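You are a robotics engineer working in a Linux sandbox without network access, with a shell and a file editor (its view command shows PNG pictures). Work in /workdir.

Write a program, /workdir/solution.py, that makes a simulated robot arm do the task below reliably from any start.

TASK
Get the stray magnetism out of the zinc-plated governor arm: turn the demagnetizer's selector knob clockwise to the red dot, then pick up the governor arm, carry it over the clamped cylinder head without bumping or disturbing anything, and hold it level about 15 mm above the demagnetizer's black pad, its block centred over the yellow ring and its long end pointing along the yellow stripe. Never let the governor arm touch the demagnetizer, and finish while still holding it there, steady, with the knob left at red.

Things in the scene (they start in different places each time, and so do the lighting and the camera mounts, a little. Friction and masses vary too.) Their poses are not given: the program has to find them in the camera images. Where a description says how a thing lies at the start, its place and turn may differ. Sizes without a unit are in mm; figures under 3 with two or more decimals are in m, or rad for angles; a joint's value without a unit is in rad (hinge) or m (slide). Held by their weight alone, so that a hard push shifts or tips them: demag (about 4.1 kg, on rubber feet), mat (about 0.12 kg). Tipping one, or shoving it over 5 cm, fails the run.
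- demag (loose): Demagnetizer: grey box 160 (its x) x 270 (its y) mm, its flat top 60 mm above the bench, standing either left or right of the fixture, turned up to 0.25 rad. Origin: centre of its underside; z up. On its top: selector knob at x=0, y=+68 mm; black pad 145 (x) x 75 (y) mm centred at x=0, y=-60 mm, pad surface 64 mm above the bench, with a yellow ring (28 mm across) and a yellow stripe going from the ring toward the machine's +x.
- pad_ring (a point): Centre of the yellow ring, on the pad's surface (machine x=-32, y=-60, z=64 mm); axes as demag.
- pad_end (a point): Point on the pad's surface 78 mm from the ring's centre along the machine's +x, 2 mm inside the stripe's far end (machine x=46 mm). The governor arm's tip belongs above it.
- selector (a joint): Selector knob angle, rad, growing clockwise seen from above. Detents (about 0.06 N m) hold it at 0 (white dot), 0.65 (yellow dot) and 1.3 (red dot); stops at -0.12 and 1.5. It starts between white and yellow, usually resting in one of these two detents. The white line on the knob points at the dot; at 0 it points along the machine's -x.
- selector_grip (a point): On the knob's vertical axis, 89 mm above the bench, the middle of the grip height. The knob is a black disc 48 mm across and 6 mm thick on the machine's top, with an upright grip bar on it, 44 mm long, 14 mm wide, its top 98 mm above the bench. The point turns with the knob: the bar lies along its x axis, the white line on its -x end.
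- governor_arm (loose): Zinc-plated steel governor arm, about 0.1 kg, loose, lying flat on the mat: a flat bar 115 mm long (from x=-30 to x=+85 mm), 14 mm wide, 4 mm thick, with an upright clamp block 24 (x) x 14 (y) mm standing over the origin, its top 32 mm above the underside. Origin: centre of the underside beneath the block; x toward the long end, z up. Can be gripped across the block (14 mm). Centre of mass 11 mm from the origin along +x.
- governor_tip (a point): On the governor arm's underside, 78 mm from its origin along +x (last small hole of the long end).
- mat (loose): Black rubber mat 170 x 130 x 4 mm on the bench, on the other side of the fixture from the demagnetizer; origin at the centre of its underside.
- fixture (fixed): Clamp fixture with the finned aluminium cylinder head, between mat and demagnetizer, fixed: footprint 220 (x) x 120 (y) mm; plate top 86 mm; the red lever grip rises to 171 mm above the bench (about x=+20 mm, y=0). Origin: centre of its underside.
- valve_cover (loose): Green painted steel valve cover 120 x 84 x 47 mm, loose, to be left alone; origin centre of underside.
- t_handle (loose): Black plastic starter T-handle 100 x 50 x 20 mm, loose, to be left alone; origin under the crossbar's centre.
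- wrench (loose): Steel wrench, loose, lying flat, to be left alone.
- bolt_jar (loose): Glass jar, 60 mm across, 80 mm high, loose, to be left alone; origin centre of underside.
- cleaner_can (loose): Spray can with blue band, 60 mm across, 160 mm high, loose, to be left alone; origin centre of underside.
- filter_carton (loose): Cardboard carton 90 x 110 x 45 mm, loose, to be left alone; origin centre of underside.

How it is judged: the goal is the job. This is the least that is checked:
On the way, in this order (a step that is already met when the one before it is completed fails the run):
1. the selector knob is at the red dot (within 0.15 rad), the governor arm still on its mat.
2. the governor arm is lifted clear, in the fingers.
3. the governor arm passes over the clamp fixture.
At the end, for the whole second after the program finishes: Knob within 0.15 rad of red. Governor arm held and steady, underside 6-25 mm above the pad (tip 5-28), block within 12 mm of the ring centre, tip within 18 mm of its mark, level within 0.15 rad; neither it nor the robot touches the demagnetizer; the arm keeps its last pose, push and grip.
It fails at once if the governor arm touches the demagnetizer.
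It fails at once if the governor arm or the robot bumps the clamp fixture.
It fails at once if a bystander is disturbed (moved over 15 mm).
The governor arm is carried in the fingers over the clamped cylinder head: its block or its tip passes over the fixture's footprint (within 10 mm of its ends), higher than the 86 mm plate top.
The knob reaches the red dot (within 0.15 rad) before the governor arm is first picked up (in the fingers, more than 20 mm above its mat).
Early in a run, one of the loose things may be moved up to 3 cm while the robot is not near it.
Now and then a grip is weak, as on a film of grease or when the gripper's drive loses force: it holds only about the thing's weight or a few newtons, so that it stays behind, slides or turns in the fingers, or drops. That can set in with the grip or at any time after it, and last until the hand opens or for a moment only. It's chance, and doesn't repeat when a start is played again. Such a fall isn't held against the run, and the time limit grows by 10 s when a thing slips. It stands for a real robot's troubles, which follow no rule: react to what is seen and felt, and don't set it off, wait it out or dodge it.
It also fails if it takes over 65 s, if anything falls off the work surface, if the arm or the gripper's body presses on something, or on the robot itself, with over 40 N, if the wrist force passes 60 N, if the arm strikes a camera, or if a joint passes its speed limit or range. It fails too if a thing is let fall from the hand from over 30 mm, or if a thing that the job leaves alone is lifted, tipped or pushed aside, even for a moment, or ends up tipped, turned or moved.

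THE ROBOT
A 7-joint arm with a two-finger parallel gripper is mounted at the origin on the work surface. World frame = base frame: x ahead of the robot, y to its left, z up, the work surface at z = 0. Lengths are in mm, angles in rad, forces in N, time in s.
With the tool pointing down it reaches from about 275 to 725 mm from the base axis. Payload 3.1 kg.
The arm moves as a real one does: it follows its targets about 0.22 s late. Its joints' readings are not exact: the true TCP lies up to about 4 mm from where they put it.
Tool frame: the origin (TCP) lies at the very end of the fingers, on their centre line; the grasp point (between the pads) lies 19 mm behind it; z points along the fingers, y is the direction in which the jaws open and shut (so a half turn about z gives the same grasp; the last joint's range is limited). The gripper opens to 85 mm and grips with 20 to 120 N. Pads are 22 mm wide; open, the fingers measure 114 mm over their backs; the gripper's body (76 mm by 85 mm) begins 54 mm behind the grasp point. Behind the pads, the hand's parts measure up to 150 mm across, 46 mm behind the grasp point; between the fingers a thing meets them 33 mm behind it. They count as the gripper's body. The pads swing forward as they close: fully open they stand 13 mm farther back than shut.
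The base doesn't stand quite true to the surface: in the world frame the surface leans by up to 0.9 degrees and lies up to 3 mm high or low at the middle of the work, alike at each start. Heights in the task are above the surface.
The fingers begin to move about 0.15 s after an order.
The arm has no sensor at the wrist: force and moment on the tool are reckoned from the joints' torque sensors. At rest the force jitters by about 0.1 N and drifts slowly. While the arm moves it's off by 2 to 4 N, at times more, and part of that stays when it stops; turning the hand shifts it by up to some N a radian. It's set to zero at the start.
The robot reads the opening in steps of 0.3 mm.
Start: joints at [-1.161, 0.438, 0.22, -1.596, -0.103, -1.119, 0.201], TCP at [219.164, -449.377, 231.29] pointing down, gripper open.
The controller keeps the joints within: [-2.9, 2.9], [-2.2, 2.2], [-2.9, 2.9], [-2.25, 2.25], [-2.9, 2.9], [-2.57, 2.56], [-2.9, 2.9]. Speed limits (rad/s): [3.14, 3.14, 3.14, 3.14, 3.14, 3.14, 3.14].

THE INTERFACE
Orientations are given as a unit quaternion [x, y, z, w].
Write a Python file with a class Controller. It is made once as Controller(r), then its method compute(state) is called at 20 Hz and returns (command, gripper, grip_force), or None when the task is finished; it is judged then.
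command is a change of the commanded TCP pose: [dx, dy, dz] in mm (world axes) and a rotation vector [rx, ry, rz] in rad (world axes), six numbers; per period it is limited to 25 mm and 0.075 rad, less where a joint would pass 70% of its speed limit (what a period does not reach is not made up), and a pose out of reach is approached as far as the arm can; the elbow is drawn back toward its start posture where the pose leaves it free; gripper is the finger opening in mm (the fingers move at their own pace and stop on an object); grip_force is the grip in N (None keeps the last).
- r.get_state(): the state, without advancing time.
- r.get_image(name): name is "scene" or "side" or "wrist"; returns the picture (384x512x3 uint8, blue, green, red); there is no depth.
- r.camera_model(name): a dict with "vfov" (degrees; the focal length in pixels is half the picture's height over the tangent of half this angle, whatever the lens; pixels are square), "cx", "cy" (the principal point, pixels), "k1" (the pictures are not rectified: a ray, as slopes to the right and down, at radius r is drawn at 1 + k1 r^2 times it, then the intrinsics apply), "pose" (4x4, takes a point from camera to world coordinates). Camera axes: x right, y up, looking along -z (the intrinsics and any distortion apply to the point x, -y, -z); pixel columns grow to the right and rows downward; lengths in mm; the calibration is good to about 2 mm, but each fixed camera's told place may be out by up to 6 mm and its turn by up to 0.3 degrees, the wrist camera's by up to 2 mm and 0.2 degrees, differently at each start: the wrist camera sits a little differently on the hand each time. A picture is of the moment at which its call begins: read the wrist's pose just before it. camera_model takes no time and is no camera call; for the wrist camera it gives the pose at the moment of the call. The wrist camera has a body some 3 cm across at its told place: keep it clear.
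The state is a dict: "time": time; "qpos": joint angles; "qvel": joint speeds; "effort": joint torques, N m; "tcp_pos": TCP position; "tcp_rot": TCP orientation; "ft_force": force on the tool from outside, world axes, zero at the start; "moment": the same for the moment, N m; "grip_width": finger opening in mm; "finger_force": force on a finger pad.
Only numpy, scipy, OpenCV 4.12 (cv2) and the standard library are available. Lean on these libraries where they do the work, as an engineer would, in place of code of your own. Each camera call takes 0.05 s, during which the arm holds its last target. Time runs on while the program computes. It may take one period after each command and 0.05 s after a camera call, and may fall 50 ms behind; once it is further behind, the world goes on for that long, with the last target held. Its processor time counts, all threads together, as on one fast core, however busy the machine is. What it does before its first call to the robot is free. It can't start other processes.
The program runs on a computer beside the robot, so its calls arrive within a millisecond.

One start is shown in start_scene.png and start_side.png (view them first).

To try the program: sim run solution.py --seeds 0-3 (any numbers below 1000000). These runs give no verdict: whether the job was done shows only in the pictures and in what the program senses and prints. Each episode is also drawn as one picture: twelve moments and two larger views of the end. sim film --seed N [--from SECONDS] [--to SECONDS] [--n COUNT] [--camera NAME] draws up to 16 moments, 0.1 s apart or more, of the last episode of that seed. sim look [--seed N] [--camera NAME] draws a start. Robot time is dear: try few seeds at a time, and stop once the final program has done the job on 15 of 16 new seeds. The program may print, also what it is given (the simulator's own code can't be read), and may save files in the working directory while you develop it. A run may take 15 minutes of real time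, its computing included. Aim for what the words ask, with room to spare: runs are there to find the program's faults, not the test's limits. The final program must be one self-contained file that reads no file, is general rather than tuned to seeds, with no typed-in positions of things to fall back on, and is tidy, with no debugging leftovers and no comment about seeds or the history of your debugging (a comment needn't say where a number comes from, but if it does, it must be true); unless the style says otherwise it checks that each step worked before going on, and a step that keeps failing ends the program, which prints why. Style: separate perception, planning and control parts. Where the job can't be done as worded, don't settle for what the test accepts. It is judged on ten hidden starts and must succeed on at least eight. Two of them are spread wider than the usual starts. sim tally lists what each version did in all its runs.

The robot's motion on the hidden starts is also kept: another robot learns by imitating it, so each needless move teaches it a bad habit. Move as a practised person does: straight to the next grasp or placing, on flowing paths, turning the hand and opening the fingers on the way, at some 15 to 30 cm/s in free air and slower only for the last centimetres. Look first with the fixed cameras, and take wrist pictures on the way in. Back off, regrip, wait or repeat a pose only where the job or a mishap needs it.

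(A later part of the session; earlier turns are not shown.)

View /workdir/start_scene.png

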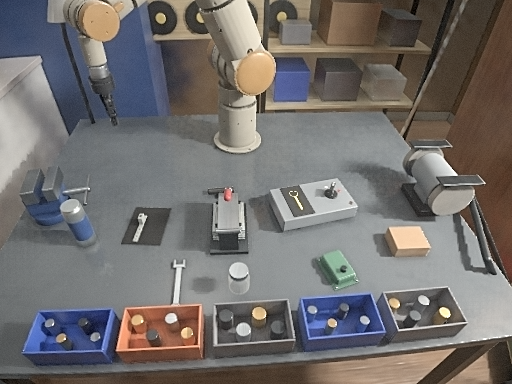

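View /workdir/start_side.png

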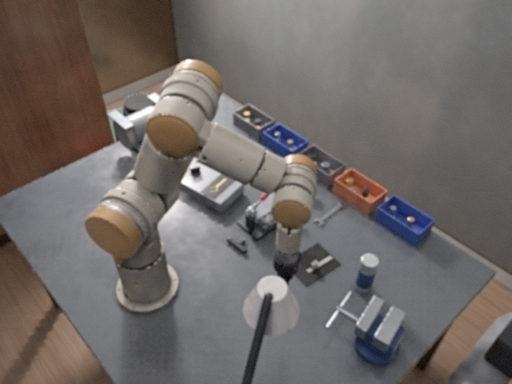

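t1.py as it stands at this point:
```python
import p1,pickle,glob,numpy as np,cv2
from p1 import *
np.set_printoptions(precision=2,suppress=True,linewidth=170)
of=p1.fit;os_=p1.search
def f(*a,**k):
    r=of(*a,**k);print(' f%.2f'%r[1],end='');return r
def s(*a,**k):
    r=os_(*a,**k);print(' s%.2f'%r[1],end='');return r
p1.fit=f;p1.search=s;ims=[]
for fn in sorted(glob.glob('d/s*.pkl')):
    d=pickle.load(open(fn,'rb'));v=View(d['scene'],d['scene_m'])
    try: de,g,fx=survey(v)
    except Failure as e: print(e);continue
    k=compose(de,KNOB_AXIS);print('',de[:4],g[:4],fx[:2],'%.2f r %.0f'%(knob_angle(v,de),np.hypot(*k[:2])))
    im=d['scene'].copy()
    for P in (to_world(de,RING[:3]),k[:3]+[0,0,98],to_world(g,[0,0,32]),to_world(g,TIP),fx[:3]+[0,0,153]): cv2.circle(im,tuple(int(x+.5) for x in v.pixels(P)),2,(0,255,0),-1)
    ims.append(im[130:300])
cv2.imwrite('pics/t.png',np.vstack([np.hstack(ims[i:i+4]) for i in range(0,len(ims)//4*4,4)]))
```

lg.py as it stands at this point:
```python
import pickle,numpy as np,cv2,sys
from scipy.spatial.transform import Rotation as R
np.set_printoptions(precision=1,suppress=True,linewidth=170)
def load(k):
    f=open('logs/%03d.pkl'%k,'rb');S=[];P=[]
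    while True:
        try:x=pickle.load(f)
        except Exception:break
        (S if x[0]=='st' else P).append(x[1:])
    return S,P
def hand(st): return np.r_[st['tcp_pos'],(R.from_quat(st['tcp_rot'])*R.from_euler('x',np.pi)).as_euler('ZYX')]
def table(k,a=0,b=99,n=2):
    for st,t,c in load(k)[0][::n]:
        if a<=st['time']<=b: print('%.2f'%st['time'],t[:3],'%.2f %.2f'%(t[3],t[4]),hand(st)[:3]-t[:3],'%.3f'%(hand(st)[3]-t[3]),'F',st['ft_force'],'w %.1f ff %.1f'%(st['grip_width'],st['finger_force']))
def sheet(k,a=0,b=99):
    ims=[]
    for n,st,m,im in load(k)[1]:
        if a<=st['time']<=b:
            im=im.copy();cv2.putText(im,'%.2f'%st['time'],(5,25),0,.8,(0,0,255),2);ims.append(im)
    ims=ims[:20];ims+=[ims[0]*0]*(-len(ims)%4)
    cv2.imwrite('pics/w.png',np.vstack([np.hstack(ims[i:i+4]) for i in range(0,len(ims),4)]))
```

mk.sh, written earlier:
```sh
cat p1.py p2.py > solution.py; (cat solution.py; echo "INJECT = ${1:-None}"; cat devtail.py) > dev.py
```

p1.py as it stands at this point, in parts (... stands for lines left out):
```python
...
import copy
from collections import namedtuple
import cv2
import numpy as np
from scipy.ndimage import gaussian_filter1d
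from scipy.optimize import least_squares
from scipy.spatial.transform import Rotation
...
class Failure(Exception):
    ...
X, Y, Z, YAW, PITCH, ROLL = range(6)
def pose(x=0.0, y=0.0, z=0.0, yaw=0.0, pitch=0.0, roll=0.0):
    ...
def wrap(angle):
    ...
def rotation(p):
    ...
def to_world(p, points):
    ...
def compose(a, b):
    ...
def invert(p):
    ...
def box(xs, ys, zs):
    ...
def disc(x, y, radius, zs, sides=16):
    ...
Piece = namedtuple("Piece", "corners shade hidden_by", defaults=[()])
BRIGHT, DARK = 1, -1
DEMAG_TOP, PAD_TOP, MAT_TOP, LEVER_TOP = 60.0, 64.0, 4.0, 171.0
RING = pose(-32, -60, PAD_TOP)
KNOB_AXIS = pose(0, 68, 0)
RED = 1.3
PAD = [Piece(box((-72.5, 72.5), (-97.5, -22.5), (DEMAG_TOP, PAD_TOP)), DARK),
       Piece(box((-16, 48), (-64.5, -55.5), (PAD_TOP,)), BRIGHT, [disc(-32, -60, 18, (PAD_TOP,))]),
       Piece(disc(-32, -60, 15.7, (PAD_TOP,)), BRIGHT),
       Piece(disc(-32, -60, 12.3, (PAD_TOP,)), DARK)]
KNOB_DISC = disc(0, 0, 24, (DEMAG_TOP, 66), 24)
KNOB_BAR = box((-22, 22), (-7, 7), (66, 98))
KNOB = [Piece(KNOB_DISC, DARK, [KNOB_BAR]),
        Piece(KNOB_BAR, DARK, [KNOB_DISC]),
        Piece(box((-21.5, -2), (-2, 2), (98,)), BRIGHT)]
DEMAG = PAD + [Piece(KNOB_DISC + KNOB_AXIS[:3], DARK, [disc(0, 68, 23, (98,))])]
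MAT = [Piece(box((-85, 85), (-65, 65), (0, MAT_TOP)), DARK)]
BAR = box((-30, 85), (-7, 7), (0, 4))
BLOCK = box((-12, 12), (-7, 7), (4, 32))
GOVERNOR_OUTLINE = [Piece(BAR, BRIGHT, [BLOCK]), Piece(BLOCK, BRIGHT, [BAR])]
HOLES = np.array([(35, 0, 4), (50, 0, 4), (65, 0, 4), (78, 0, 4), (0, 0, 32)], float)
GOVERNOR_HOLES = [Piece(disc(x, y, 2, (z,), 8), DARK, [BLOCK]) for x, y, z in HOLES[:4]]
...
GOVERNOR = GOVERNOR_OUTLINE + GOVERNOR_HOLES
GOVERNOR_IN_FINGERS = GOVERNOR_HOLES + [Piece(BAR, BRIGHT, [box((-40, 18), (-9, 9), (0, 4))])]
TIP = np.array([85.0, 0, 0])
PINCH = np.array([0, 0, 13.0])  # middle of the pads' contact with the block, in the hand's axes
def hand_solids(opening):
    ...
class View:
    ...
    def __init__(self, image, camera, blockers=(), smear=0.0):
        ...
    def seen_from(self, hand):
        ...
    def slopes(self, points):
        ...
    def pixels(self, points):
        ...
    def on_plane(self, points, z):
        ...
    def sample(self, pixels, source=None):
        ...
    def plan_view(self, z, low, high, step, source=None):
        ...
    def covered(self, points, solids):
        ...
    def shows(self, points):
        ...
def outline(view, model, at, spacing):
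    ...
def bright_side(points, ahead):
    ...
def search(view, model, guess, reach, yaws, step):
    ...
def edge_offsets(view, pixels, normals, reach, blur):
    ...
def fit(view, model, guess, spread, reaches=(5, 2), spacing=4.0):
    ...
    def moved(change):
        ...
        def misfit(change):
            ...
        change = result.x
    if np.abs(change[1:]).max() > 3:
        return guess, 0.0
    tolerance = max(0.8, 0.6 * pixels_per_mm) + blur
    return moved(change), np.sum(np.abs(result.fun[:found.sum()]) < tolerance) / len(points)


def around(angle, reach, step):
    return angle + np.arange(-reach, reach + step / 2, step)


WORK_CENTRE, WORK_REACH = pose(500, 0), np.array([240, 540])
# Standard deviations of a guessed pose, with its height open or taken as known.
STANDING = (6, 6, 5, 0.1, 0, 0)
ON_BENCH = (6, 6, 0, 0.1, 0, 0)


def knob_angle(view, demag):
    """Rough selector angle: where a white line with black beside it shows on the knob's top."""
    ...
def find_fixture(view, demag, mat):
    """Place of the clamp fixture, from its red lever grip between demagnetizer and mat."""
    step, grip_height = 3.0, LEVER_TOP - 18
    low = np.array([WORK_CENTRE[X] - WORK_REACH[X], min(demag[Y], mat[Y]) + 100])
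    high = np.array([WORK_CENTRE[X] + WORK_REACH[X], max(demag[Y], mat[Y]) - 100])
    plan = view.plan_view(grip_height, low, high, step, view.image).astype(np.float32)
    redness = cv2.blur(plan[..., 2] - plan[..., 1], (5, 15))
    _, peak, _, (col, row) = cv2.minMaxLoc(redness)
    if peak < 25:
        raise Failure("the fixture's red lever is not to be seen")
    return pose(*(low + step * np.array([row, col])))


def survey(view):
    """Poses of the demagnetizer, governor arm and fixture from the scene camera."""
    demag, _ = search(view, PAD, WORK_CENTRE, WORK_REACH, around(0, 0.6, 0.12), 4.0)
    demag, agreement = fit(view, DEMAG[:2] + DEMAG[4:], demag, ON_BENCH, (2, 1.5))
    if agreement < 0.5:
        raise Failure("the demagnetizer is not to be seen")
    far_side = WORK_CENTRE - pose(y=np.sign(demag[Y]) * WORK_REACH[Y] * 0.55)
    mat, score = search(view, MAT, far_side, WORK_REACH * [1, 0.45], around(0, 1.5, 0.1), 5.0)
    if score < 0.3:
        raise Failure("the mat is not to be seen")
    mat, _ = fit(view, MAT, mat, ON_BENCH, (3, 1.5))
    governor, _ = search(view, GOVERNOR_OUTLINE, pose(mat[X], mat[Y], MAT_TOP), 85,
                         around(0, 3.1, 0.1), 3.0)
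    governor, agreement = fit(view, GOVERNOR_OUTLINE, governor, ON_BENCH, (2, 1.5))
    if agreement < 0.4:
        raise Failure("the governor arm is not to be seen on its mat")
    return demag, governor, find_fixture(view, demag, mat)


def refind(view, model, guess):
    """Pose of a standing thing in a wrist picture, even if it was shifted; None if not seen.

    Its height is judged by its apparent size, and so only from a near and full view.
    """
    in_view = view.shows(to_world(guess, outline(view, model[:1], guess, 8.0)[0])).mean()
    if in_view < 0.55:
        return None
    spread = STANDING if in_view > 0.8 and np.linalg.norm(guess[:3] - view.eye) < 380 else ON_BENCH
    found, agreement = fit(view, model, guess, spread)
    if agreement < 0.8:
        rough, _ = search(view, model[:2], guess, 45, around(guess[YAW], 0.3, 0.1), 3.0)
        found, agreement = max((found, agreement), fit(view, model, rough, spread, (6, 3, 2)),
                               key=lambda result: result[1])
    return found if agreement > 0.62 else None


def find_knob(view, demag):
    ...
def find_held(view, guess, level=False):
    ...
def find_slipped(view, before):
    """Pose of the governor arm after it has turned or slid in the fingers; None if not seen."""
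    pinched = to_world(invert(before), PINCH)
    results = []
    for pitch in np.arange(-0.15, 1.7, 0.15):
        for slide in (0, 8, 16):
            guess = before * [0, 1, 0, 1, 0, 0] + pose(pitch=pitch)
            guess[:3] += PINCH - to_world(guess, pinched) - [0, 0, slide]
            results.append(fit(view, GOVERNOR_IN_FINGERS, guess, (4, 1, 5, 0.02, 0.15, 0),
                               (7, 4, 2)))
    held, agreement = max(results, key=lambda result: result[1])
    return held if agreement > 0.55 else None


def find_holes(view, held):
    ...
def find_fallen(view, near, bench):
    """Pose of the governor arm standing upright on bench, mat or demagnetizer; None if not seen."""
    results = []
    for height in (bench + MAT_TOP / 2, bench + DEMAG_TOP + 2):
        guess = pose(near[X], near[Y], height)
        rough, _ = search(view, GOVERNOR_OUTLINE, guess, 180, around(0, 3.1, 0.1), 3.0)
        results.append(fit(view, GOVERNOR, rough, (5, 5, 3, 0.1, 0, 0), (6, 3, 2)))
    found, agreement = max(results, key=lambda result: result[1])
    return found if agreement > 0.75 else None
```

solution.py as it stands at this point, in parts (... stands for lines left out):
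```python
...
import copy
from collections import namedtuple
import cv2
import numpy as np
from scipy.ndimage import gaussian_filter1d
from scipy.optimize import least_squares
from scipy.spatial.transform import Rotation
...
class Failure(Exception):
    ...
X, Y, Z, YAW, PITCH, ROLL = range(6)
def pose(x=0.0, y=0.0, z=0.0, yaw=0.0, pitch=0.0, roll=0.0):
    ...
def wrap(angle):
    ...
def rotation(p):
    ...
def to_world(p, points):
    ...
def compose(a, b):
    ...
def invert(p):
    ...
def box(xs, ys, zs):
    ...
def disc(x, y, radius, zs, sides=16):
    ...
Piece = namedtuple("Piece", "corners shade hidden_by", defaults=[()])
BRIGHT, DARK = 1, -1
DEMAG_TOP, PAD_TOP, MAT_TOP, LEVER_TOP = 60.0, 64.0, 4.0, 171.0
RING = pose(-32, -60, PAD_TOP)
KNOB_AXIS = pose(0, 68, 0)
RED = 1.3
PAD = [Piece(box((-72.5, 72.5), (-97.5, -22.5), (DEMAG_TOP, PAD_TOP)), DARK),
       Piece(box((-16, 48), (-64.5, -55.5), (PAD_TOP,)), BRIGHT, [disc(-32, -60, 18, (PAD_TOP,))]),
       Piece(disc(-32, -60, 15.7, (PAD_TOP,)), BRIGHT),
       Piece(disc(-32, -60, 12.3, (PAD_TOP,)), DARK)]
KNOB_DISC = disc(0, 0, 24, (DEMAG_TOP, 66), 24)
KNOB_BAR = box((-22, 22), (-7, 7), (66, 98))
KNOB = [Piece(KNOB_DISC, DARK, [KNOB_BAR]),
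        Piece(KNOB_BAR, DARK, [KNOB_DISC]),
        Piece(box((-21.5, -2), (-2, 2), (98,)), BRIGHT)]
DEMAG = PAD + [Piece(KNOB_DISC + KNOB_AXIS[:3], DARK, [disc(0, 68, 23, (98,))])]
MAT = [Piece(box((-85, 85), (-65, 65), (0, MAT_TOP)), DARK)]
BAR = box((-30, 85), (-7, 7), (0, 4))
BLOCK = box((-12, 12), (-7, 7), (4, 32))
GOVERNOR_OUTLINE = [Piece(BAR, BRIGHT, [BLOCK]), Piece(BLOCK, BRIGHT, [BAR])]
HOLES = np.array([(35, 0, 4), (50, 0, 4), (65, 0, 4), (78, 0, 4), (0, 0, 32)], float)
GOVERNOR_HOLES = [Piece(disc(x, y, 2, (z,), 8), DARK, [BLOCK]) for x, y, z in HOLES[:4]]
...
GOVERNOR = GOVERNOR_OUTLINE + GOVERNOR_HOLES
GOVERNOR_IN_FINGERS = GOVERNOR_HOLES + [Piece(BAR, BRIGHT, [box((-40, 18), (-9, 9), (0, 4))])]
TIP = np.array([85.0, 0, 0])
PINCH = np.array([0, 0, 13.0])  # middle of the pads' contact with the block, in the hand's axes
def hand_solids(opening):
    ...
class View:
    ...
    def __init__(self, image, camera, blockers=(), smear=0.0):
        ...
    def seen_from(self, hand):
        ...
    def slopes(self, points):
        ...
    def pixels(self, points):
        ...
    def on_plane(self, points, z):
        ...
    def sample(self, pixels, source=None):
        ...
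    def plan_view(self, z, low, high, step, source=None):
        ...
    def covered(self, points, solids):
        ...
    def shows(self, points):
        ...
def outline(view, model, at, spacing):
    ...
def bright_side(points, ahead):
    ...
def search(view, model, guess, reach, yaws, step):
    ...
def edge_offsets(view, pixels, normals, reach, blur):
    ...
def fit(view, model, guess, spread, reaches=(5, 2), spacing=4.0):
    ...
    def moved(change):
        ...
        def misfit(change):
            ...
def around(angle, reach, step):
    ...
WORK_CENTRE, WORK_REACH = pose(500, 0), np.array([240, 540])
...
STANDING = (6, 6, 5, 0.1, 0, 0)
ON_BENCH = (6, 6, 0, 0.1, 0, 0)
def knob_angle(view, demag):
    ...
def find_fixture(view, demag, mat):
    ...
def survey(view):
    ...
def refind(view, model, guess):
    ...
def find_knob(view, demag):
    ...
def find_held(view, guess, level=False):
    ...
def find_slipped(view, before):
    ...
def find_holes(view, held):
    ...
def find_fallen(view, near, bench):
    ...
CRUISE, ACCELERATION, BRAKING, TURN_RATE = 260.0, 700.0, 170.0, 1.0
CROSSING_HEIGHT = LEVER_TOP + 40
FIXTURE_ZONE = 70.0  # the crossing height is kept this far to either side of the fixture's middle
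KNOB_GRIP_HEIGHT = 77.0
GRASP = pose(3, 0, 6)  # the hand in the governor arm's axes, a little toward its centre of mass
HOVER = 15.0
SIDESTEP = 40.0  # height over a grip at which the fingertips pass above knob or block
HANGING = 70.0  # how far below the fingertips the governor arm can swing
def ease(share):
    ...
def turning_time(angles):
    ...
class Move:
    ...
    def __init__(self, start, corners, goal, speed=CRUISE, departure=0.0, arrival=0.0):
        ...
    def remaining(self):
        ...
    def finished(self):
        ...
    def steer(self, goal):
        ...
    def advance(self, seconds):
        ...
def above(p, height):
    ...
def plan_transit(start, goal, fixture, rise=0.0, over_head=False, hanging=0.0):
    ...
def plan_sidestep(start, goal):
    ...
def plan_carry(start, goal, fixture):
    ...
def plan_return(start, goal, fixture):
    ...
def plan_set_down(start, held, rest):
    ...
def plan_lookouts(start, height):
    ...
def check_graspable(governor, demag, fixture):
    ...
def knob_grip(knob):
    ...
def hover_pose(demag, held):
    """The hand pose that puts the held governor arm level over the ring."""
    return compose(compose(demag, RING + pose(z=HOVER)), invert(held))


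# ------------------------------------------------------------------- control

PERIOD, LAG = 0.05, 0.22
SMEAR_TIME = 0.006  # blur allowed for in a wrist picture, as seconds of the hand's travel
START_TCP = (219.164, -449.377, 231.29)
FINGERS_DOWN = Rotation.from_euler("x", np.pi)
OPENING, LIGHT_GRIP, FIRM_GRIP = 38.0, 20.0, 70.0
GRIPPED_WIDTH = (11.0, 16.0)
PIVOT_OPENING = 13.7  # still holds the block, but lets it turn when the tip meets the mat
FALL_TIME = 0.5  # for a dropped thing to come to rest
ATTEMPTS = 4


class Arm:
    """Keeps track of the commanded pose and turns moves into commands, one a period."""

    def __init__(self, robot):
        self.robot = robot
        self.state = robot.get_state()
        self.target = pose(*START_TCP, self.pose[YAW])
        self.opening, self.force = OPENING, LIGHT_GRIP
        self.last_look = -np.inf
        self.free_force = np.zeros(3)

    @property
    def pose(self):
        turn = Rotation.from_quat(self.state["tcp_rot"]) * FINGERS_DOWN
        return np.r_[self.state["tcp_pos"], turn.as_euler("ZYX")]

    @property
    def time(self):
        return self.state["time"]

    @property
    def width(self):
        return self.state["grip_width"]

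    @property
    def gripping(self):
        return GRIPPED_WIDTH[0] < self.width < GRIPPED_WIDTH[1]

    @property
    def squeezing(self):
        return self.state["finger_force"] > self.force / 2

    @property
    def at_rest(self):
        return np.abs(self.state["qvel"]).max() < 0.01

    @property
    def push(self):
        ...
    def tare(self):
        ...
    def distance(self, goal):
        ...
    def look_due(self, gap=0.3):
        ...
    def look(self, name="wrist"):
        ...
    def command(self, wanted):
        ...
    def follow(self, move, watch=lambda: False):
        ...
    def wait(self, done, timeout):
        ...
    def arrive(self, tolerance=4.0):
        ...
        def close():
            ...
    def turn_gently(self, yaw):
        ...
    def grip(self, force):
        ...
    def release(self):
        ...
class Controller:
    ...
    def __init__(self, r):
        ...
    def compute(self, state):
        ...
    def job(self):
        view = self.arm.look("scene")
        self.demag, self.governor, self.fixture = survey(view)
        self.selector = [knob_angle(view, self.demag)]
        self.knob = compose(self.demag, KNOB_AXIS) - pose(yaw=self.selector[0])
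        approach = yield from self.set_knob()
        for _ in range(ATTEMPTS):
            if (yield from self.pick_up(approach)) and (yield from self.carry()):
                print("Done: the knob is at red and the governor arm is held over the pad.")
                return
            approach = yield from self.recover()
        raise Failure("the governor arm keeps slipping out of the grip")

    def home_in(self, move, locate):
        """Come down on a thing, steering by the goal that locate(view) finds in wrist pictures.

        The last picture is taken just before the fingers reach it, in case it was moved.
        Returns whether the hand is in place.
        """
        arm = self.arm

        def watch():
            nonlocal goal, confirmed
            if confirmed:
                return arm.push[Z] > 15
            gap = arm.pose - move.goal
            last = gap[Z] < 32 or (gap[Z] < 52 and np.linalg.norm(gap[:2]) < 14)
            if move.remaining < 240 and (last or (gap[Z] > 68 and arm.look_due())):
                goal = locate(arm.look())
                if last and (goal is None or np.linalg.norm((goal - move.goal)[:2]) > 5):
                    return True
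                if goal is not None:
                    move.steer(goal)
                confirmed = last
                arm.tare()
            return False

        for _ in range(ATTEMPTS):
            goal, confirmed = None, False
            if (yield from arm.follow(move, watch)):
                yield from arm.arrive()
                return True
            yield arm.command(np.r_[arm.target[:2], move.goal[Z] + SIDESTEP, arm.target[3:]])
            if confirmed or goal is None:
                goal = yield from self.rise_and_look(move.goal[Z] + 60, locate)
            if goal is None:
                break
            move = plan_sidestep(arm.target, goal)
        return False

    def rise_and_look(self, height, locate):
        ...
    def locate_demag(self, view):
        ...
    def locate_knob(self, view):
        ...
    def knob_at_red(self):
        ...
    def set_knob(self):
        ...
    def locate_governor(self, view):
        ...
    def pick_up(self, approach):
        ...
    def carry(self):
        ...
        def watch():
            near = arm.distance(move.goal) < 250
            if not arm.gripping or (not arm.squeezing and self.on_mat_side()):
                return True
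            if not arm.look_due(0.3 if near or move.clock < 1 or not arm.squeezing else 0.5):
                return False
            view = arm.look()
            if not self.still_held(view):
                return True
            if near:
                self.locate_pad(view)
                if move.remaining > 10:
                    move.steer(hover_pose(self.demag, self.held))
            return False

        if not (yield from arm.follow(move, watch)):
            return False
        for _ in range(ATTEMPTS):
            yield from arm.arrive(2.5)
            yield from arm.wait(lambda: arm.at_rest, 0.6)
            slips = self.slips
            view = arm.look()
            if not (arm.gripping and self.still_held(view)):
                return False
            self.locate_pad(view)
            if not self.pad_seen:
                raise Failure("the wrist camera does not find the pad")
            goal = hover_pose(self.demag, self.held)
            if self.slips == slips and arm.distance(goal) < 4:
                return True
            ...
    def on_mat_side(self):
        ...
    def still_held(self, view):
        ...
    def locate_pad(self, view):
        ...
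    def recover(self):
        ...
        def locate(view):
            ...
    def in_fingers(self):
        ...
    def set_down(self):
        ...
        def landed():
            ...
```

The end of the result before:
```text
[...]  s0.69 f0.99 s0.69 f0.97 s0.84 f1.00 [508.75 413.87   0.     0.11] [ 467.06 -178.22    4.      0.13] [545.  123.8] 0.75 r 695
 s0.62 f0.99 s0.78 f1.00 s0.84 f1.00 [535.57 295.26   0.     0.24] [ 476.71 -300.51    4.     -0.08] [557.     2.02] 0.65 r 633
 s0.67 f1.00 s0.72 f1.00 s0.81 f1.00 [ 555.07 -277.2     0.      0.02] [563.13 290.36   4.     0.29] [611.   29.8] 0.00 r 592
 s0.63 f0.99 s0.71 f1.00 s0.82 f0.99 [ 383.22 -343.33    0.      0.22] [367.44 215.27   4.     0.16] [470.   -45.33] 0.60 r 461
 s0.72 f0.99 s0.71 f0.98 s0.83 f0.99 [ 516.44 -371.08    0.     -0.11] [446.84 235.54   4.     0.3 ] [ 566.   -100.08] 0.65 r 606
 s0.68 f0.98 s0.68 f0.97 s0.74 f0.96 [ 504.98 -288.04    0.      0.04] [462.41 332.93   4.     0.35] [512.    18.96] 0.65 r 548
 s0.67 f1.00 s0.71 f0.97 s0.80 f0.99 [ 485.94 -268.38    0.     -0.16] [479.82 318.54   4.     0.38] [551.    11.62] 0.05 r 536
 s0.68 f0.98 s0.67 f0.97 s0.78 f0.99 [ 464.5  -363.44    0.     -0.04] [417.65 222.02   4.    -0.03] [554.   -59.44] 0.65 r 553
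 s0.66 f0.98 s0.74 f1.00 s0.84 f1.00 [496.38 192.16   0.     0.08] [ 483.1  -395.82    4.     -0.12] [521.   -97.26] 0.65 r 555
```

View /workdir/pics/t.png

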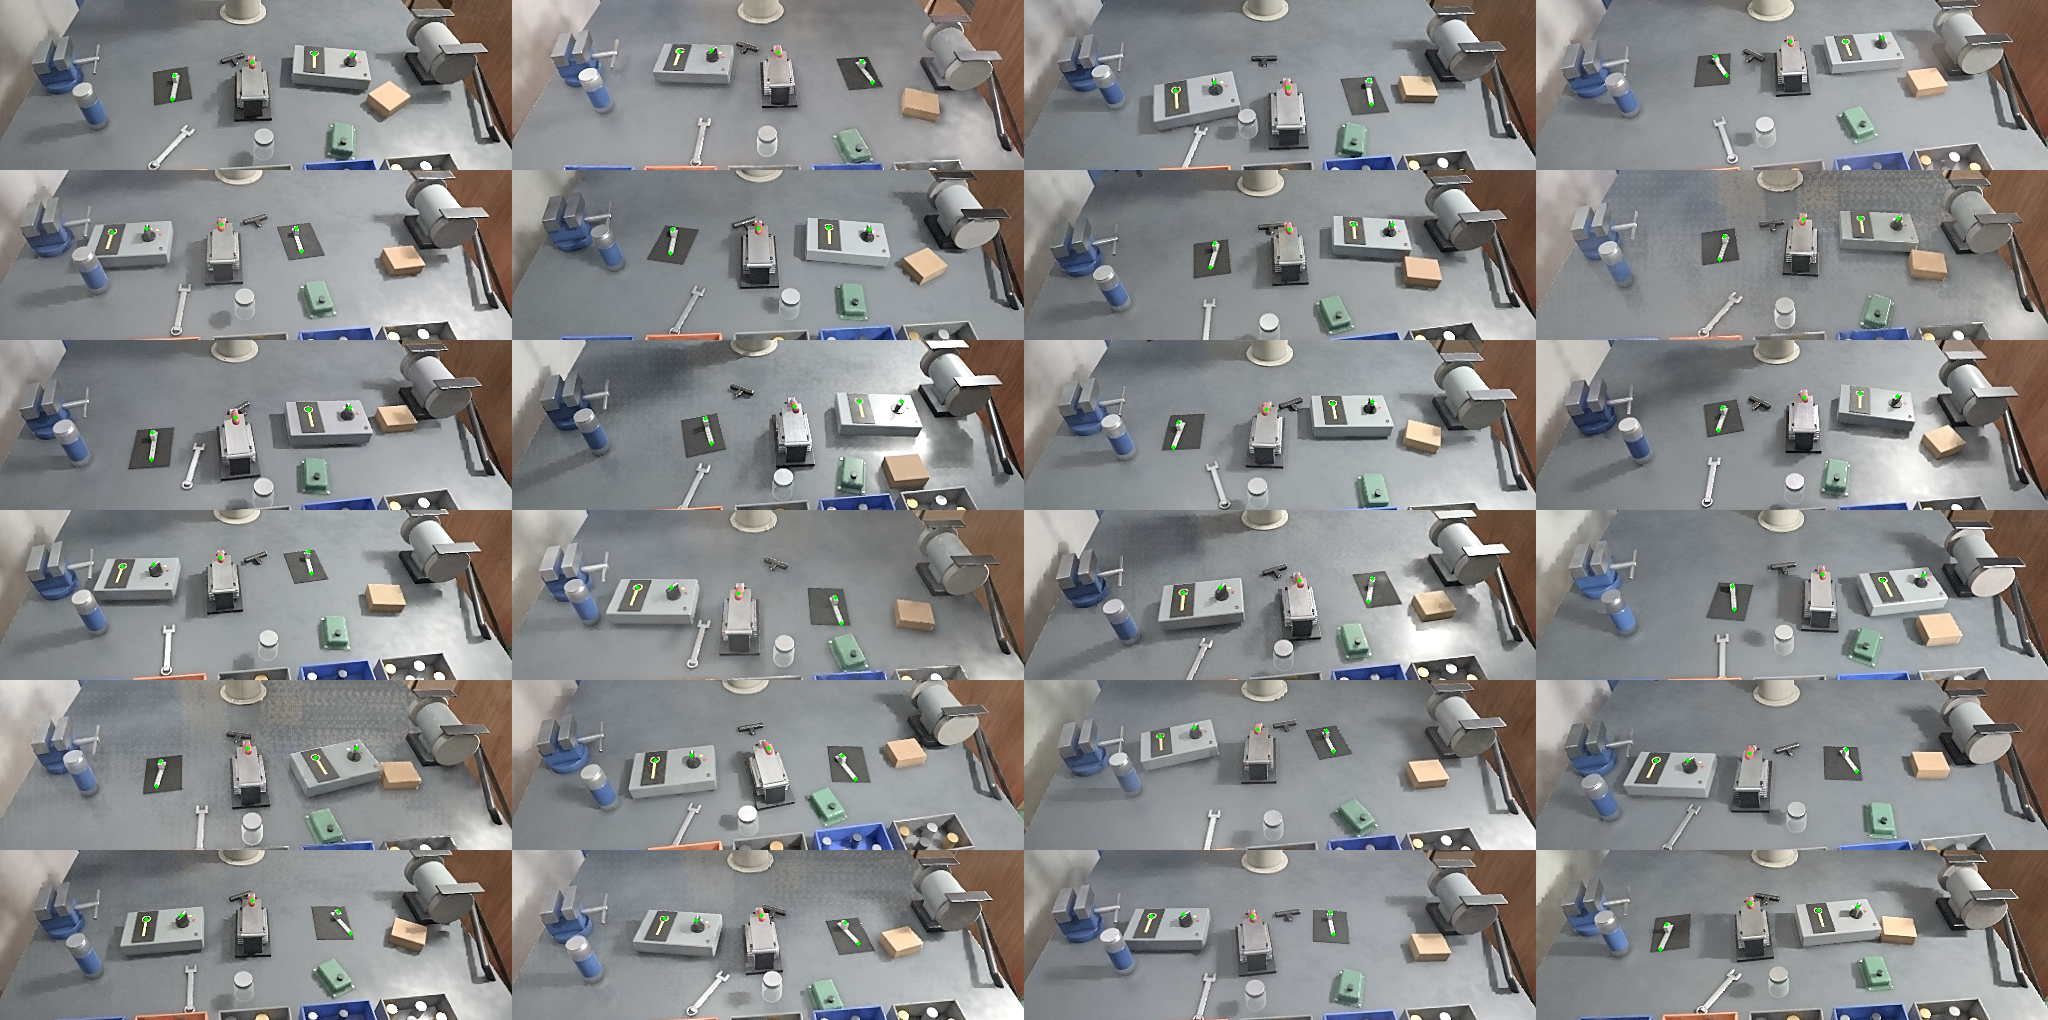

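```bash
cd /workdir; python3 - <<'E'
s=open('p1.py').read()
a=s.index("    demag, _ = search(view, PAD, WORK_CENTRE");b=s.index("    if score < 0.3:")
s=s[:a]+'''    results = []
    for side in BENCH_SIDES:
        rough, _ = search(view, PAD, side, SIDE_REACH, around(0, 0.6, 0.12), 4.0)
        results.append(fit(view, DEMAG, rough, ON_BENCH, (2, 1.5)))
    demag, agreement = max(results, key=lambda result: result[1])
    if agreement < 0.5:
        raise Failure("the demagnetizer is not to be seen")
    other_side = BENCH_SIDES[int(demag[Y] > 0)]
    mat, score = search(view, MAT, other_side, SIDE_REACH, around(0, 1.5, 0.1), 5.0)
'''+s[b:]
s=s.replace("WORK_CENTRE, WORK_REACH = pose(500, 0), np.array([240, 540])\n","# The two halves of the robot's reach that are searched: centres and half sizes.\nBENCH_SIDES, SIDE_REACH = (pose(500, 300), pose(500, -300)), np.array([240, 245])\n")
s=s.replace('''    low = np.array([WORK_CENTRE[X] - WORK_REACH[X], min(demag[Y], mat[Y]) + 100])
    high = np.array([WORK_CENTRE[X] + WORK_REACH[X], max(demag[Y], mat[Y]) - 100])
''','''    low = np.minimum(demag, mat)[:2] + [-120, 100]
    high = np.maximum(demag, mat)[:2] + [220, -100]
''')
s=s.replace("    results = []\n    for side in BENCH","    results = []\n    for side in BENCH")
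s=s.replace("def around(angle, reach, step):","def best_of(fits):\n    return max(fits, key=lambda result: result[1])\n\n\ndef around(angle, reach, step):")
s=s.replace("max(results, key=lambda result: result[1])","best_of(results)")
s=s.replace('''max((found, agreement), fit(view, model, rough, spread, (6, 3, 2)),
                               key=lambda result: result[1])''','''best_of([(found, agreement), fit(view, model, rough, spread, (6, 3, 2))])''')
open('p1.py','w').write(s)
E
python3 t1.py | cut -c1-150; sh mk.sh; cat >> dev.py <<'E'
_D = Controller
class Controller(_D):
    def job(s):
        yield from super().job()
        a = s.arm; P = []
        for i in range(26):
            P.append(a.pose[:3]); yield a.command(a.target)
        P = np.array(P); print('  after finish: drift', np.ptp(P, axis=0), 'max speed', np.linalg.norm(np.diff(P, axis=0), axis=1).max() * 20)
        z = a.pose[Z]; a.tare()
        for i in range(120):
            yield a.command(a.target - pose(z=.25))
            if i == 20: a.tare()
            if i > 20 and a.push[Z] > 4: break
        print('  contact after', z - a.pose[Z])
E
sim run dev.py --seeds 11 | grep -v drawn; sim run dev.py --seeds 5 | grep -v drawn
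```

```text
 s0.59 f0.97 s0.30 f0.43 s0.75 f0.99 s0.84 f1.00 [451.13 297.38   0.    -0.2 ] [ 458.98 -256.96    4.     -0.03] [547.13  11.21] 0.55 r 590
 s0.38 f0.41 s0.66 f0.96 s0.79 f0.99 s0.85 f0.99 [ 401.63 -241.05    0.     -0.06] [403.37 385.07   4.     0.29] [488.63  59.95] 0.55 r 441
 s0.38 f0.34 s0.65 f0.98 s0.72 f0.99 s0.80 f1.00 [ 573.81 -251.8     0.      0.2 ] [528.1  348.58   4.    -0.13] [655.23  46.2 ] 0.10 r 590
 s0.66 f0.98 s0.26 f0.39 s0.71 f0.97 s0.81 f0.99 [399.54 334.47   0.     0.  ] [ 360.42 -217.01    4.      0.47] [454.54  58.78] 0.05 r 567
 s0.26 f0.28 s0.65 f0.96 s0.71 f1.00 s0.78 f0.99 [ 462.15 -390.11    0.      0.03] [418.36 191.39   4.     0.08] [517.79 -68.11] 0.10 r 562
 s0.69 f0.98 s0.25 f0.36 s0.73 f0.99 s0.85 f1.00 [500.39 278.38   0.    -0.15] [ 420.84 -319.97    4.     -0.  ] [553.46 -19.47] 0.05 r 617
 s0.65 f0.99 s0.25 f0.32 s0.71 f0.97 s0.83 f1.00 [450.95 370.36   0.    -0.21] [ 420.15 -189.58    4.     -0.18] [504.95  66.23] 0.00 r 638
 s0.58 f0.91 s0.32 f0.35 s0.74 f0.99 s0.81 f1.00 [430.23 343.92   0.    -0.12] [ 429.71 -216.84    4.     -0.15] [496.23  61.52] 0.55 r 601
 s0.62 f0.98 s0.33 f0.47 s0.75 f0.99 s0.85 f1.00 [534.45 281.     0.    -0.07] [ 523.9  -302.55    4.     -0.  ] [600.45 -26.61] 0.05 r 642
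 s0.53 f0.94 s0.38 f0.42 s0.73 f0.99 s0.81 f1.00 [533.81 389.38   0.    -0.13] [ 508.17 -194.87    4.      0.24] [593.81  90.68] 0.65 r 709
 s0.68 f0.98 s0.38 f0.40 s0.76 f0.99 s0.84 f1.00 [467.96 273.69   0.    -0.04] [ 473.02 -328.18    4.     -0.11] [548.96 -19.82] 0.05 r 582
 s0.52 f0.94 s0.23 f0.27 s0.76 f1.00 s0.83 f1.00 [429.85 345.85   0.    -0.24] [ 399.44 -216.47    4.     -0.18] [493.72  68.98] 0.65 r 607
 s0.32 f0.37 s0.64 f0.96 s0.71 f0.99 s0.79 f1.00 [ 440.3  -374.82    0.     -0.06] [354.89 253.62   4.    -0.02] [490.35 -73.82] 0.65 r 540
 s0.34 f0.39 s0.63 f0.97 s0.73 f1.00 s0.79 f1.00 [ 525.33 -347.34    0.     -0.05] [543.18 256.55   4.     0.07] [621.33 -64.34] 0.60 r 598
 s0.34 f0.40 s0.68 f0.98 s0.78 f1.00 s0.79 f1.00 [ 539.56 -242.26    0.      0.04] [492.11 359.6    4.    -0.41] [591.91  76.74] 0.70 r 564
 s0.69 f0.98 s0.28 f0.24 s0.69 f0.97 s0.84 f1.00 [508.49 413.91   0.     0.11] [ 467.06 -178.22    4.      0.13] [545.26 123.8 ] 0.75 r 695
 s0.65 f0.97 s0.33 f0.40 s0.78 f1.00 s0.84 f1.00 [535.32 295.22   0.     0.24] [ 476.71 -300.51    4.     -0.08] [558.26   2.02] 0.65 r 633
 s0.30 f0.36 s0.70 f0.98 s0.73 f1.00 s0.81 f1.00 [ 554.99 -277.22    0.      0.02] [563.13 290.36   4.     0.29] [611.99  29.78] 0.00 r 592
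 s0.29 f0.46 s0.65 f0.97 s0.70 f1.00 s0.82 f0.99 [ 383.21 -343.35    0.      0.22] [367.44 215.27   4.     0.16] [470.21 -45.35] 0.60 r 461
 s0.31 f0.35 s0.70 f0.98 s0.71 f0.98 s0.83 f0.99 [ 516.29 -371.03    0.     -0.11] [446.84 235.54   4.     0.3 ] [ 565.02 -100.03] 0.65 r 605
 s0.31 f0.35 s0.70 f0.98 s0.67 f0.97 s0.74 f0.96 [ 504.82 -288.05    0.      0.04] [462.41 332.92   4.     0.35] [511.93  18.95] 0.65 r 548
 s0.25 f0.29 s0.67 f0.97 s0.71 f0.97 s0.80 f0.99 [ 485.81 -268.35    0.     -0.16] [479.81 318.54   4.     0.38] [551.81  11.65] 0.05 r 536
 s0.21 f0.26 s0.66 f0.96 s0.66 f0.97 s0.78 f0.99 [ 464.35 -363.42    0.     -0.05] [417.64 222.02   4.    -0.03] [553.73 -59.42] 0.65 r 553
 s0.65 f0.98 s0.28 f0.44 s0.74 f1.00 s0.84 f1.00 [496.35 192.11   0.     0.08] [ 483.1  -395.82    4.     -0.12] [521.32 -97.26] 0.65 r 555
seed 11: ran (22.06 s, 0.21 s of it while the program computed)
  peaks (forces smoothed over 0.04 s; joint_speed as a share of its limit): {'wrist_N': 16.89, 'joint_speed': 0.4}
  printed:
    log 35
      knob 1.307 [521.01  345.176   2.315]
      carry True minq 0.91 maxshift 0.40 held [-1.471 -0.643 -3.027 -0.001  0.   ] rel [-2.194 -2.504 14.311 -0.002  0.002 -0.003]
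    Done: the knob is at red and the governor arm is held over the pad.
      after finish: drift [1.746 1.297 0.711] max speed 19.001716313765293
      contact after 14.121113641124467
1 run
seed 5: ran (20.85 s, 0.2 s of it while the program computed)
  peaks (forces smoothed over 0.04 s; joint_speed as a share of its limit): {'wrist_N': 18.23, 'joint_speed': 0.39}
  printed:
    log 36
      knob 1.307 [470.269 364.911   0.888]
      carry True minq 0.95 maxshift 0.35 held [-3.133 -0.634 -5.715  0.004  0.   ] rel [-0.264 -0.858 14.834 -0.     0.    -0.001]
    Done: the knob is at red and the governor arm is held over the pad.
      after finish: drift [0.885 0.929 0.177] max speed 5.616891053597371
      contact after 12.796688445685646
1 run
```

```bash
cd /workdir; python3 -c "
from lg import *
for k in (35,36):
    S,P=load(k);tl=P[-1][1]['time'];print(k,tl)
    pp=None
    for st,t,c in S:
        if tl-.9<st['time']<tl+1.4:
            print('%.2f'%(st['time']-tl),(st['tcp_pos']-t[:3]).round(1),t[:3],'%.3f'%abs(st['qvel']).max(),'' if pp is None else '%.0f'%(np.linalg.norm(st['tcp_pos']-pp)*20))
        pp=st['tcp_pos']
"
```

```text
35 16.3083
-0.90 [ 0.3 -0.  10.6] [466.  223.3  85.1] 0.127 66
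-0.85 [0.4 0.  8.8] [466.  223.3  84.5] 0.120 49
-0.80 [0.5 0.2 6.9] [466.  223.3  84.3] 0.098 41
-0.75 [0.4 0.1 5. ] [466.  223.3  84.3] 0.078 38
-0.70 [0.3 0.1 3.5] [466.  223.3  84.3] 0.058 30
-0.65 [0.2 0.  2.3] [466.  223.3  84.3] 0.040 23
-0.60 [0.3 0.  1.6] [466.  223.3  84.3] 0.028 14
-0.55 [ 0.3 -0.   1.2] [466.  223.3  84.3] 0.021 9
-0.50 [ 0.3 -0.2  0.8] [466.  223.3  84.3] 0.020 7
-0.45 [ 0.3 -0.3  0.6] [466.  223.3  84.3] 0.017 6
-0.40 [ 0.3 -0.5  0.5] [466.  223.3  84.3] 0.025 4
-0.35 [ 0.2 -0.7  0.3] [466.  223.3  84.3] 0.016 6
-0.30 [ 0.2 -0.9  0.2] [466.  223.3  84.3] 0.017 5
-0.25 [-0.1 -1.  -0. ] [466.  223.3  84.3] 0.033 8
-0.20 [-0.5 -0.9 -0.2] [466.  223.3  84.3] 0.029 9
-0.15 [-0.8 -0.9 -0.4] [466.  223.3  84.3] 0.018 7
-0.10 [-1.1 -1.  -0.5] [466.  223.3  84.3] 0.017 6
-0.05 [-1.3 -1.  -0.6] [466.  223.3  84.3] 0.017 6
0.00 [-1.5 -1.1 -0.7] [466.  223.3  84.3] 0.016 4
0.10 [-0.8 -0.6 -0.4] [466.  223.3  84.3] 0.021 19
0.15 [-0.5 -0.4 -0.2] [466.  223.3  84.3] 0.014 7
0.20 [-0.3 -0.3 -0.2] [466.  223.3  84.3] 0.012 4
0.25 [-0.3 -0.2 -0.2] [466.  223.3  84.3] 0.012 2
0.30 [-0.2 -0.2 -0.1] [466.  223.3  84.3] 0.013 2
0.35 [-0.2 -0.1 -0.1] [466.  223.3  84.3] 0.012 3
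0.40 [-0.1 -0.1 -0.1] [466.  223.3  84.3] 0.012 2
0.45 [-0.1 -0.  -0.1] [466.  223.3  84.3] 0.013 1
0.50 [-0.  -0.  -0.1] [466.  223.3  84.3] 0.012 1
0.55 [ 0.  -0.  -0.1] [466.  223.3  84.3] 0.012 1
0.60 [ 0.   0.1 -0. ] [466.  223.3  84.3] 0.011 1
0.65 [ 0.1  0.1 -0. ] [466.  223.3  84.3] 0.011 1
0.70 [0.1 0.1 0. ] [466.  223.3  84.3] 0.012 2
0.75 [ 0.1  0.1 -0.1] [466.  223.3  84.3] 0.013 2
0.80 [ 0.1  0.1 -0. ] [466.  223.3  84.3] 0.013 1
0.85 [ 0.1  0.1 -0. ] [466.  223.3  84.3] 0.013 0
0.90 [ 0.1  0.1 -0. ] [466.  223.3  84.3] 0.009 0
0.95 [0.2 0.2 0. ] [466.  223.3  84.3] 0.010 1
1.00 [0.2 0.1 0. ] [466.  223.3  84.3] 0.011 1
1.05 [ 0.2  0.2 -0. ] [466.  223.3  84.3] 0.009 1
1.10 [ 0.2  0.2 -0. ] [466.  223.3  84.3] 0.010 1
1.15 [ 0.2  0.1 -0. ] [466.  223.3  84.3] 0.012 1
1.20 [ 0.2  0.2 -0. ] [466.  223.3  84.3] 0.011 1
1.25 [0.2 0.2 0. ] [466.  223.3  84.3] 0.010 1
1.30 [0.2 0.2 0. ] [466.  223.3  84.3] 0.009 0
1.35 [0.2 0.2 0.2] [466.  223.3  84.1] 0.010 1
36 15.4
-0.85 [ 1.2  0.2 11.1] [414.9 247.7  86.2] 0.162 68
-0.75 [ 0.4 -0.1  6.2] [414.9 247.7  85.6] 0.098 112
-0.70 [ 0.1 -0.1  4.5] [414.9 247.7  85.6] 0.075 35
-0.65 [ 0.2 -0.   3.3] [414.9 247.7  85.6] 0.064 24
-0.60 [0.4 0.  2.4] [414.9 247.7  85.6] 0.048 19
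-0.55 [ 0.4 -0.1  1.7] [414.9 247.7  85.6] 0.039 14
-0.50 [ 0.4 -0.3  1.2] [414.9 247.7  85.6] 0.042 12
-0.45 [ 0.4 -0.6  0.8] [414.9 247.7  85.6] 0.036 10
-0.40 [ 0.4 -0.9  0.5] [414.9 247.7  85.6] 0.035 8
-0.35 [ 0.  -1.1  0.2] [414.9 247.7  85.6] 0.044 10
-0.30 [-0.6 -1.2 -0.1] [414.9 247.7  85.6] 0.045 15
-0.25 [-1.1 -1.4 -0.4] [414.9 247.7  85.6] 0.034 12
-0.20 [-1.5 -1.6 -0.6] [414.9 247.7  85.6] 0.032 10
-0.15 [-1.5 -1.4 -0.6] [414.9 247.7  85.6] 0.030 4
-0.10 [-1.1 -1.1 -0.5] [414.9 247.7  85.6] 0.034 11
-0.05 [-0.7 -0.7 -0.3] [414.9 247.7  85.6] 0.030 12
0.00 [-0.4 -0.5 -0.2] [414.9 247.7  85.6] 0.031 7
0.10 [-0.3 -0.3 -0.1] [414.9 247.7  85.6] 0.023 6
0.15 [-0.2 -0.2 -0.1] [414.9 247.7  85.6] 0.020 2
0.20 [-0.1 -0.1 -0.1] [414.9 247.7  85.6] 0.020 2
0.25 [-0.1 -0.1 -0.1] [414.9 247.7  85.6] 0.023 1
0.30 [-0.   0.  -0.1] [414.9 247.7  85.6] 0.023 2
0.35 [ 0.  0. -0.] [414.9 247.7  85.6] 0.026 2
0.40 [ 0.1  0.1 -0. ] [414.9 247.7  85.6] 0.023 1
0.45 [ 0.1  0.1 -0. ] [414.9 247.7  85.6] 0.023 2
0.50 [ 0.1  0.1 -0. ] [414.9 247.7  85.6] 0.022 1
0.55 [ 0.2  0.2 -0. ] [414.9 247.7  85.6] 0.024 2
0.60 [ 0.2  0.2 -0. ] [414.9 247.7  85.6] 0.022 0
0.65 [ 0.2  0.2 -0. ] [414.9 247.7  85.6] 0.020 1
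0.70 [ 0.2  0.2 -0. ] [414.9 247.7  85.6] 0.022 0
0.75 [ 0.3  0.3 -0. ] [414.9 247.7  85.6] 0.020 1
0.80 [ 0.3  0.3 -0. ] [414.9 247.7  85.6] 0.021 0
0.85 [ 0.3  0.4 -0. ] [414.9 247.7  85.6] 0.019 1
0.90 [ 0.3  0.3 -0. ] [414.9 247.7  85.6] 0.021 1
0.95 [0.3 0.3 0. ] [414.9 247.7  85.6] 0.020 1
1.00 [0.3 0.4 0. ] [414.9 247.7  85.6] 0.019 1
1.05 [ 0.4  0.4 -0. ] [414.9 247.7  85.6] 0.022 1
1.10 [ 0.4  0.4 -0. ] [414.9 247.7  85.6] 0.020 1
1.15 [ 0.4  0.4 -0. ] [414.9 247.7  85.6] 0.017 2
1.20 [ 0.4  0.4 -0. ] [414.9 247.7  85.6] 0.017 1
1.25 [ 0.4  0.4 -0. ] [414.9 247.7  85.6] 0.020 1
1.30 [ 0.5  0.5 -0. ] [414.9 247.7  85.6] 0.017 1
1.35 [0.4 0.5 0.2] [414.9 247.7  85.4] 0.019 1
```

```bash
cd /workdir; python3 - <<'E'
s=open('p2.py').read()
s=s.replace('''    @property
    def at_rest(self):
        return np.abs(self.state["qvel"]).max() < 0.01

''','')
s=s.replace("yield from arm.wait(lambda: arm.at_rest, 0.6)","yield from arm.wait(lambda: not arm.gripping, SETTLE_TIME)")
s=s.replace("FALL_TIME = 0.5 ","SETTLE_TIME = 0.7  # for the arm's servos to come to rest\nFALL_TIME = 0.5 ")
s=s.replace("arm.distance(goal) < 4:\n                return True","arm.distance(goal) < 5:\n                return True")
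s=s.replace('''                print("Done: the knob is at red and the governor arm is held over the pad.")
''','''                self.report()
''')
s=s.replace('''    def home_in(''','''    def report(self):
        load = compose(invert(compose(self.demag, RING)), compose(self.arm.pose, self.held))
        print(f"Done: knob at {self.demag[YAW] - self.knob[YAW]:.2f} rad; governor arm "
              f"{load[Z]:.1f} mm over the pad, {np.linalg.norm(load[:2]):.1f} mm off the ring's "
              f"centre and {abs(load[YAW]):.2f} rad off the stripe.")

    def home_in(''')
open('p2.py','w').write(s)
E
sh mk.sh; awk 'length>100' solution.py; sim run solution.py --seeds 200-207 | grep -v drawn
```

```text
seed 200: ran (17.07 s, 0.22 s of it while the program computed)
  peaks (forces smoothed over 0.04 s; joint_speed as a share of its limit): {'wrist_N': 8.55, 'joint_speed': 0.36}
  printed:
    Done: knob at 1.29 rad; governor arm 14.9 mm over the pad, 0.3 mm off the ring's centre and 0.00 rad off the stripe.
seed 201: ran (22.93 s, 0.48 s of it while the program computed)
  peaks (forces smoothed over 0.04 s; joint_speed as a share of its limit): {'wrist_N': 12.33, 'joint_speed': 0.31}
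  printed:
    The grip failed at 12.1 s: taking the governor arm again.
    Done: knob at 1.32 rad; governor arm 14.9 mm over the pad, 1.1 mm off the ring's centre and 0.00 rad off the stripe.
seed 202: ran (14.26 s, 0.21 s of it while the program computed)
  peaks (forces smoothed over 0.04 s; joint_speed as a share of its limit): {'wrist_N': 9.33, 'joint_speed': 0.25}
  printed:
    Done: knob at 1.32 rad; governor arm 15.0 mm over the pad, 1.1 mm off the ring's centre and 0.00 rad off the stripe.
seed 203: ran (20.47 s, 0.47 s of it while the program computed)
  peaks (forces smoothed over 0.04 s; joint_speed as a share of its limit): {'wrist_N': 11.55, 'joint_speed': 0.37}
  printed:
    The grip failed at 11.1 s: taking the governor arm again.
    Done: knob at 1.30 rad; governor arm 14.9 mm over the pad, 0.2 mm off the ring's centre and 0.00 rad off the stripe.
seed 204: ran (17.14 s, 0.19 s of it while the program computed)
  peaks (forces smoothed over 0.04 s; joint_speed as a share of its limit): {'wrist_N': 15.77, 'joint_speed': 0.37}
  printed:
    Done: knob at 1.30 rad; governor arm 14.9 mm over the pad, 1.9 mm off the ring's centre and 0.01 rad off the stripe.
seed 205: ran (16.3 s, 0.2 s of it while the program computed)
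  peaks (forces smoothed over 0.04 s; joint_speed as a share of its limit): {'wrist_N': 18.35, 'joint_speed': 0.47}
  printed:
    Done: knob at 1.33 rad; governor arm 14.9 mm over the pad, 0.5 mm off the ring's centre and 0.00 rad off the stripe.
seed 206: ran (16.24 s, 0.19 s of it while the program computed)
  peaks (forces smoothed over 0.04 s; joint_speed as a share of its limit): {'wrist_N': 9.98, 'joint_speed': 0.26}
  printed:
    Done: knob at 1.33 rad; governor arm 14.5 mm over the pad, 2.3 mm off the ring's centre and 0.00 rad off the stripe.
seed 207: ran (17.98 s, 0.48 s of it while the program computed)
  peaks (forces smoothed over 0.04 s; joint_speed as a share of its limit): {'wrist_N': 12.78, 'joint_speed': 0.26}
  printed:
    The grip failed at 8.8 s: taking the governor arm again.
    Done: knob at 1.32 rad; governor arm 15.2 mm over the pad, 1.5 mm off the ring's centre and 0.00 rad off the stripe.
8 run
```

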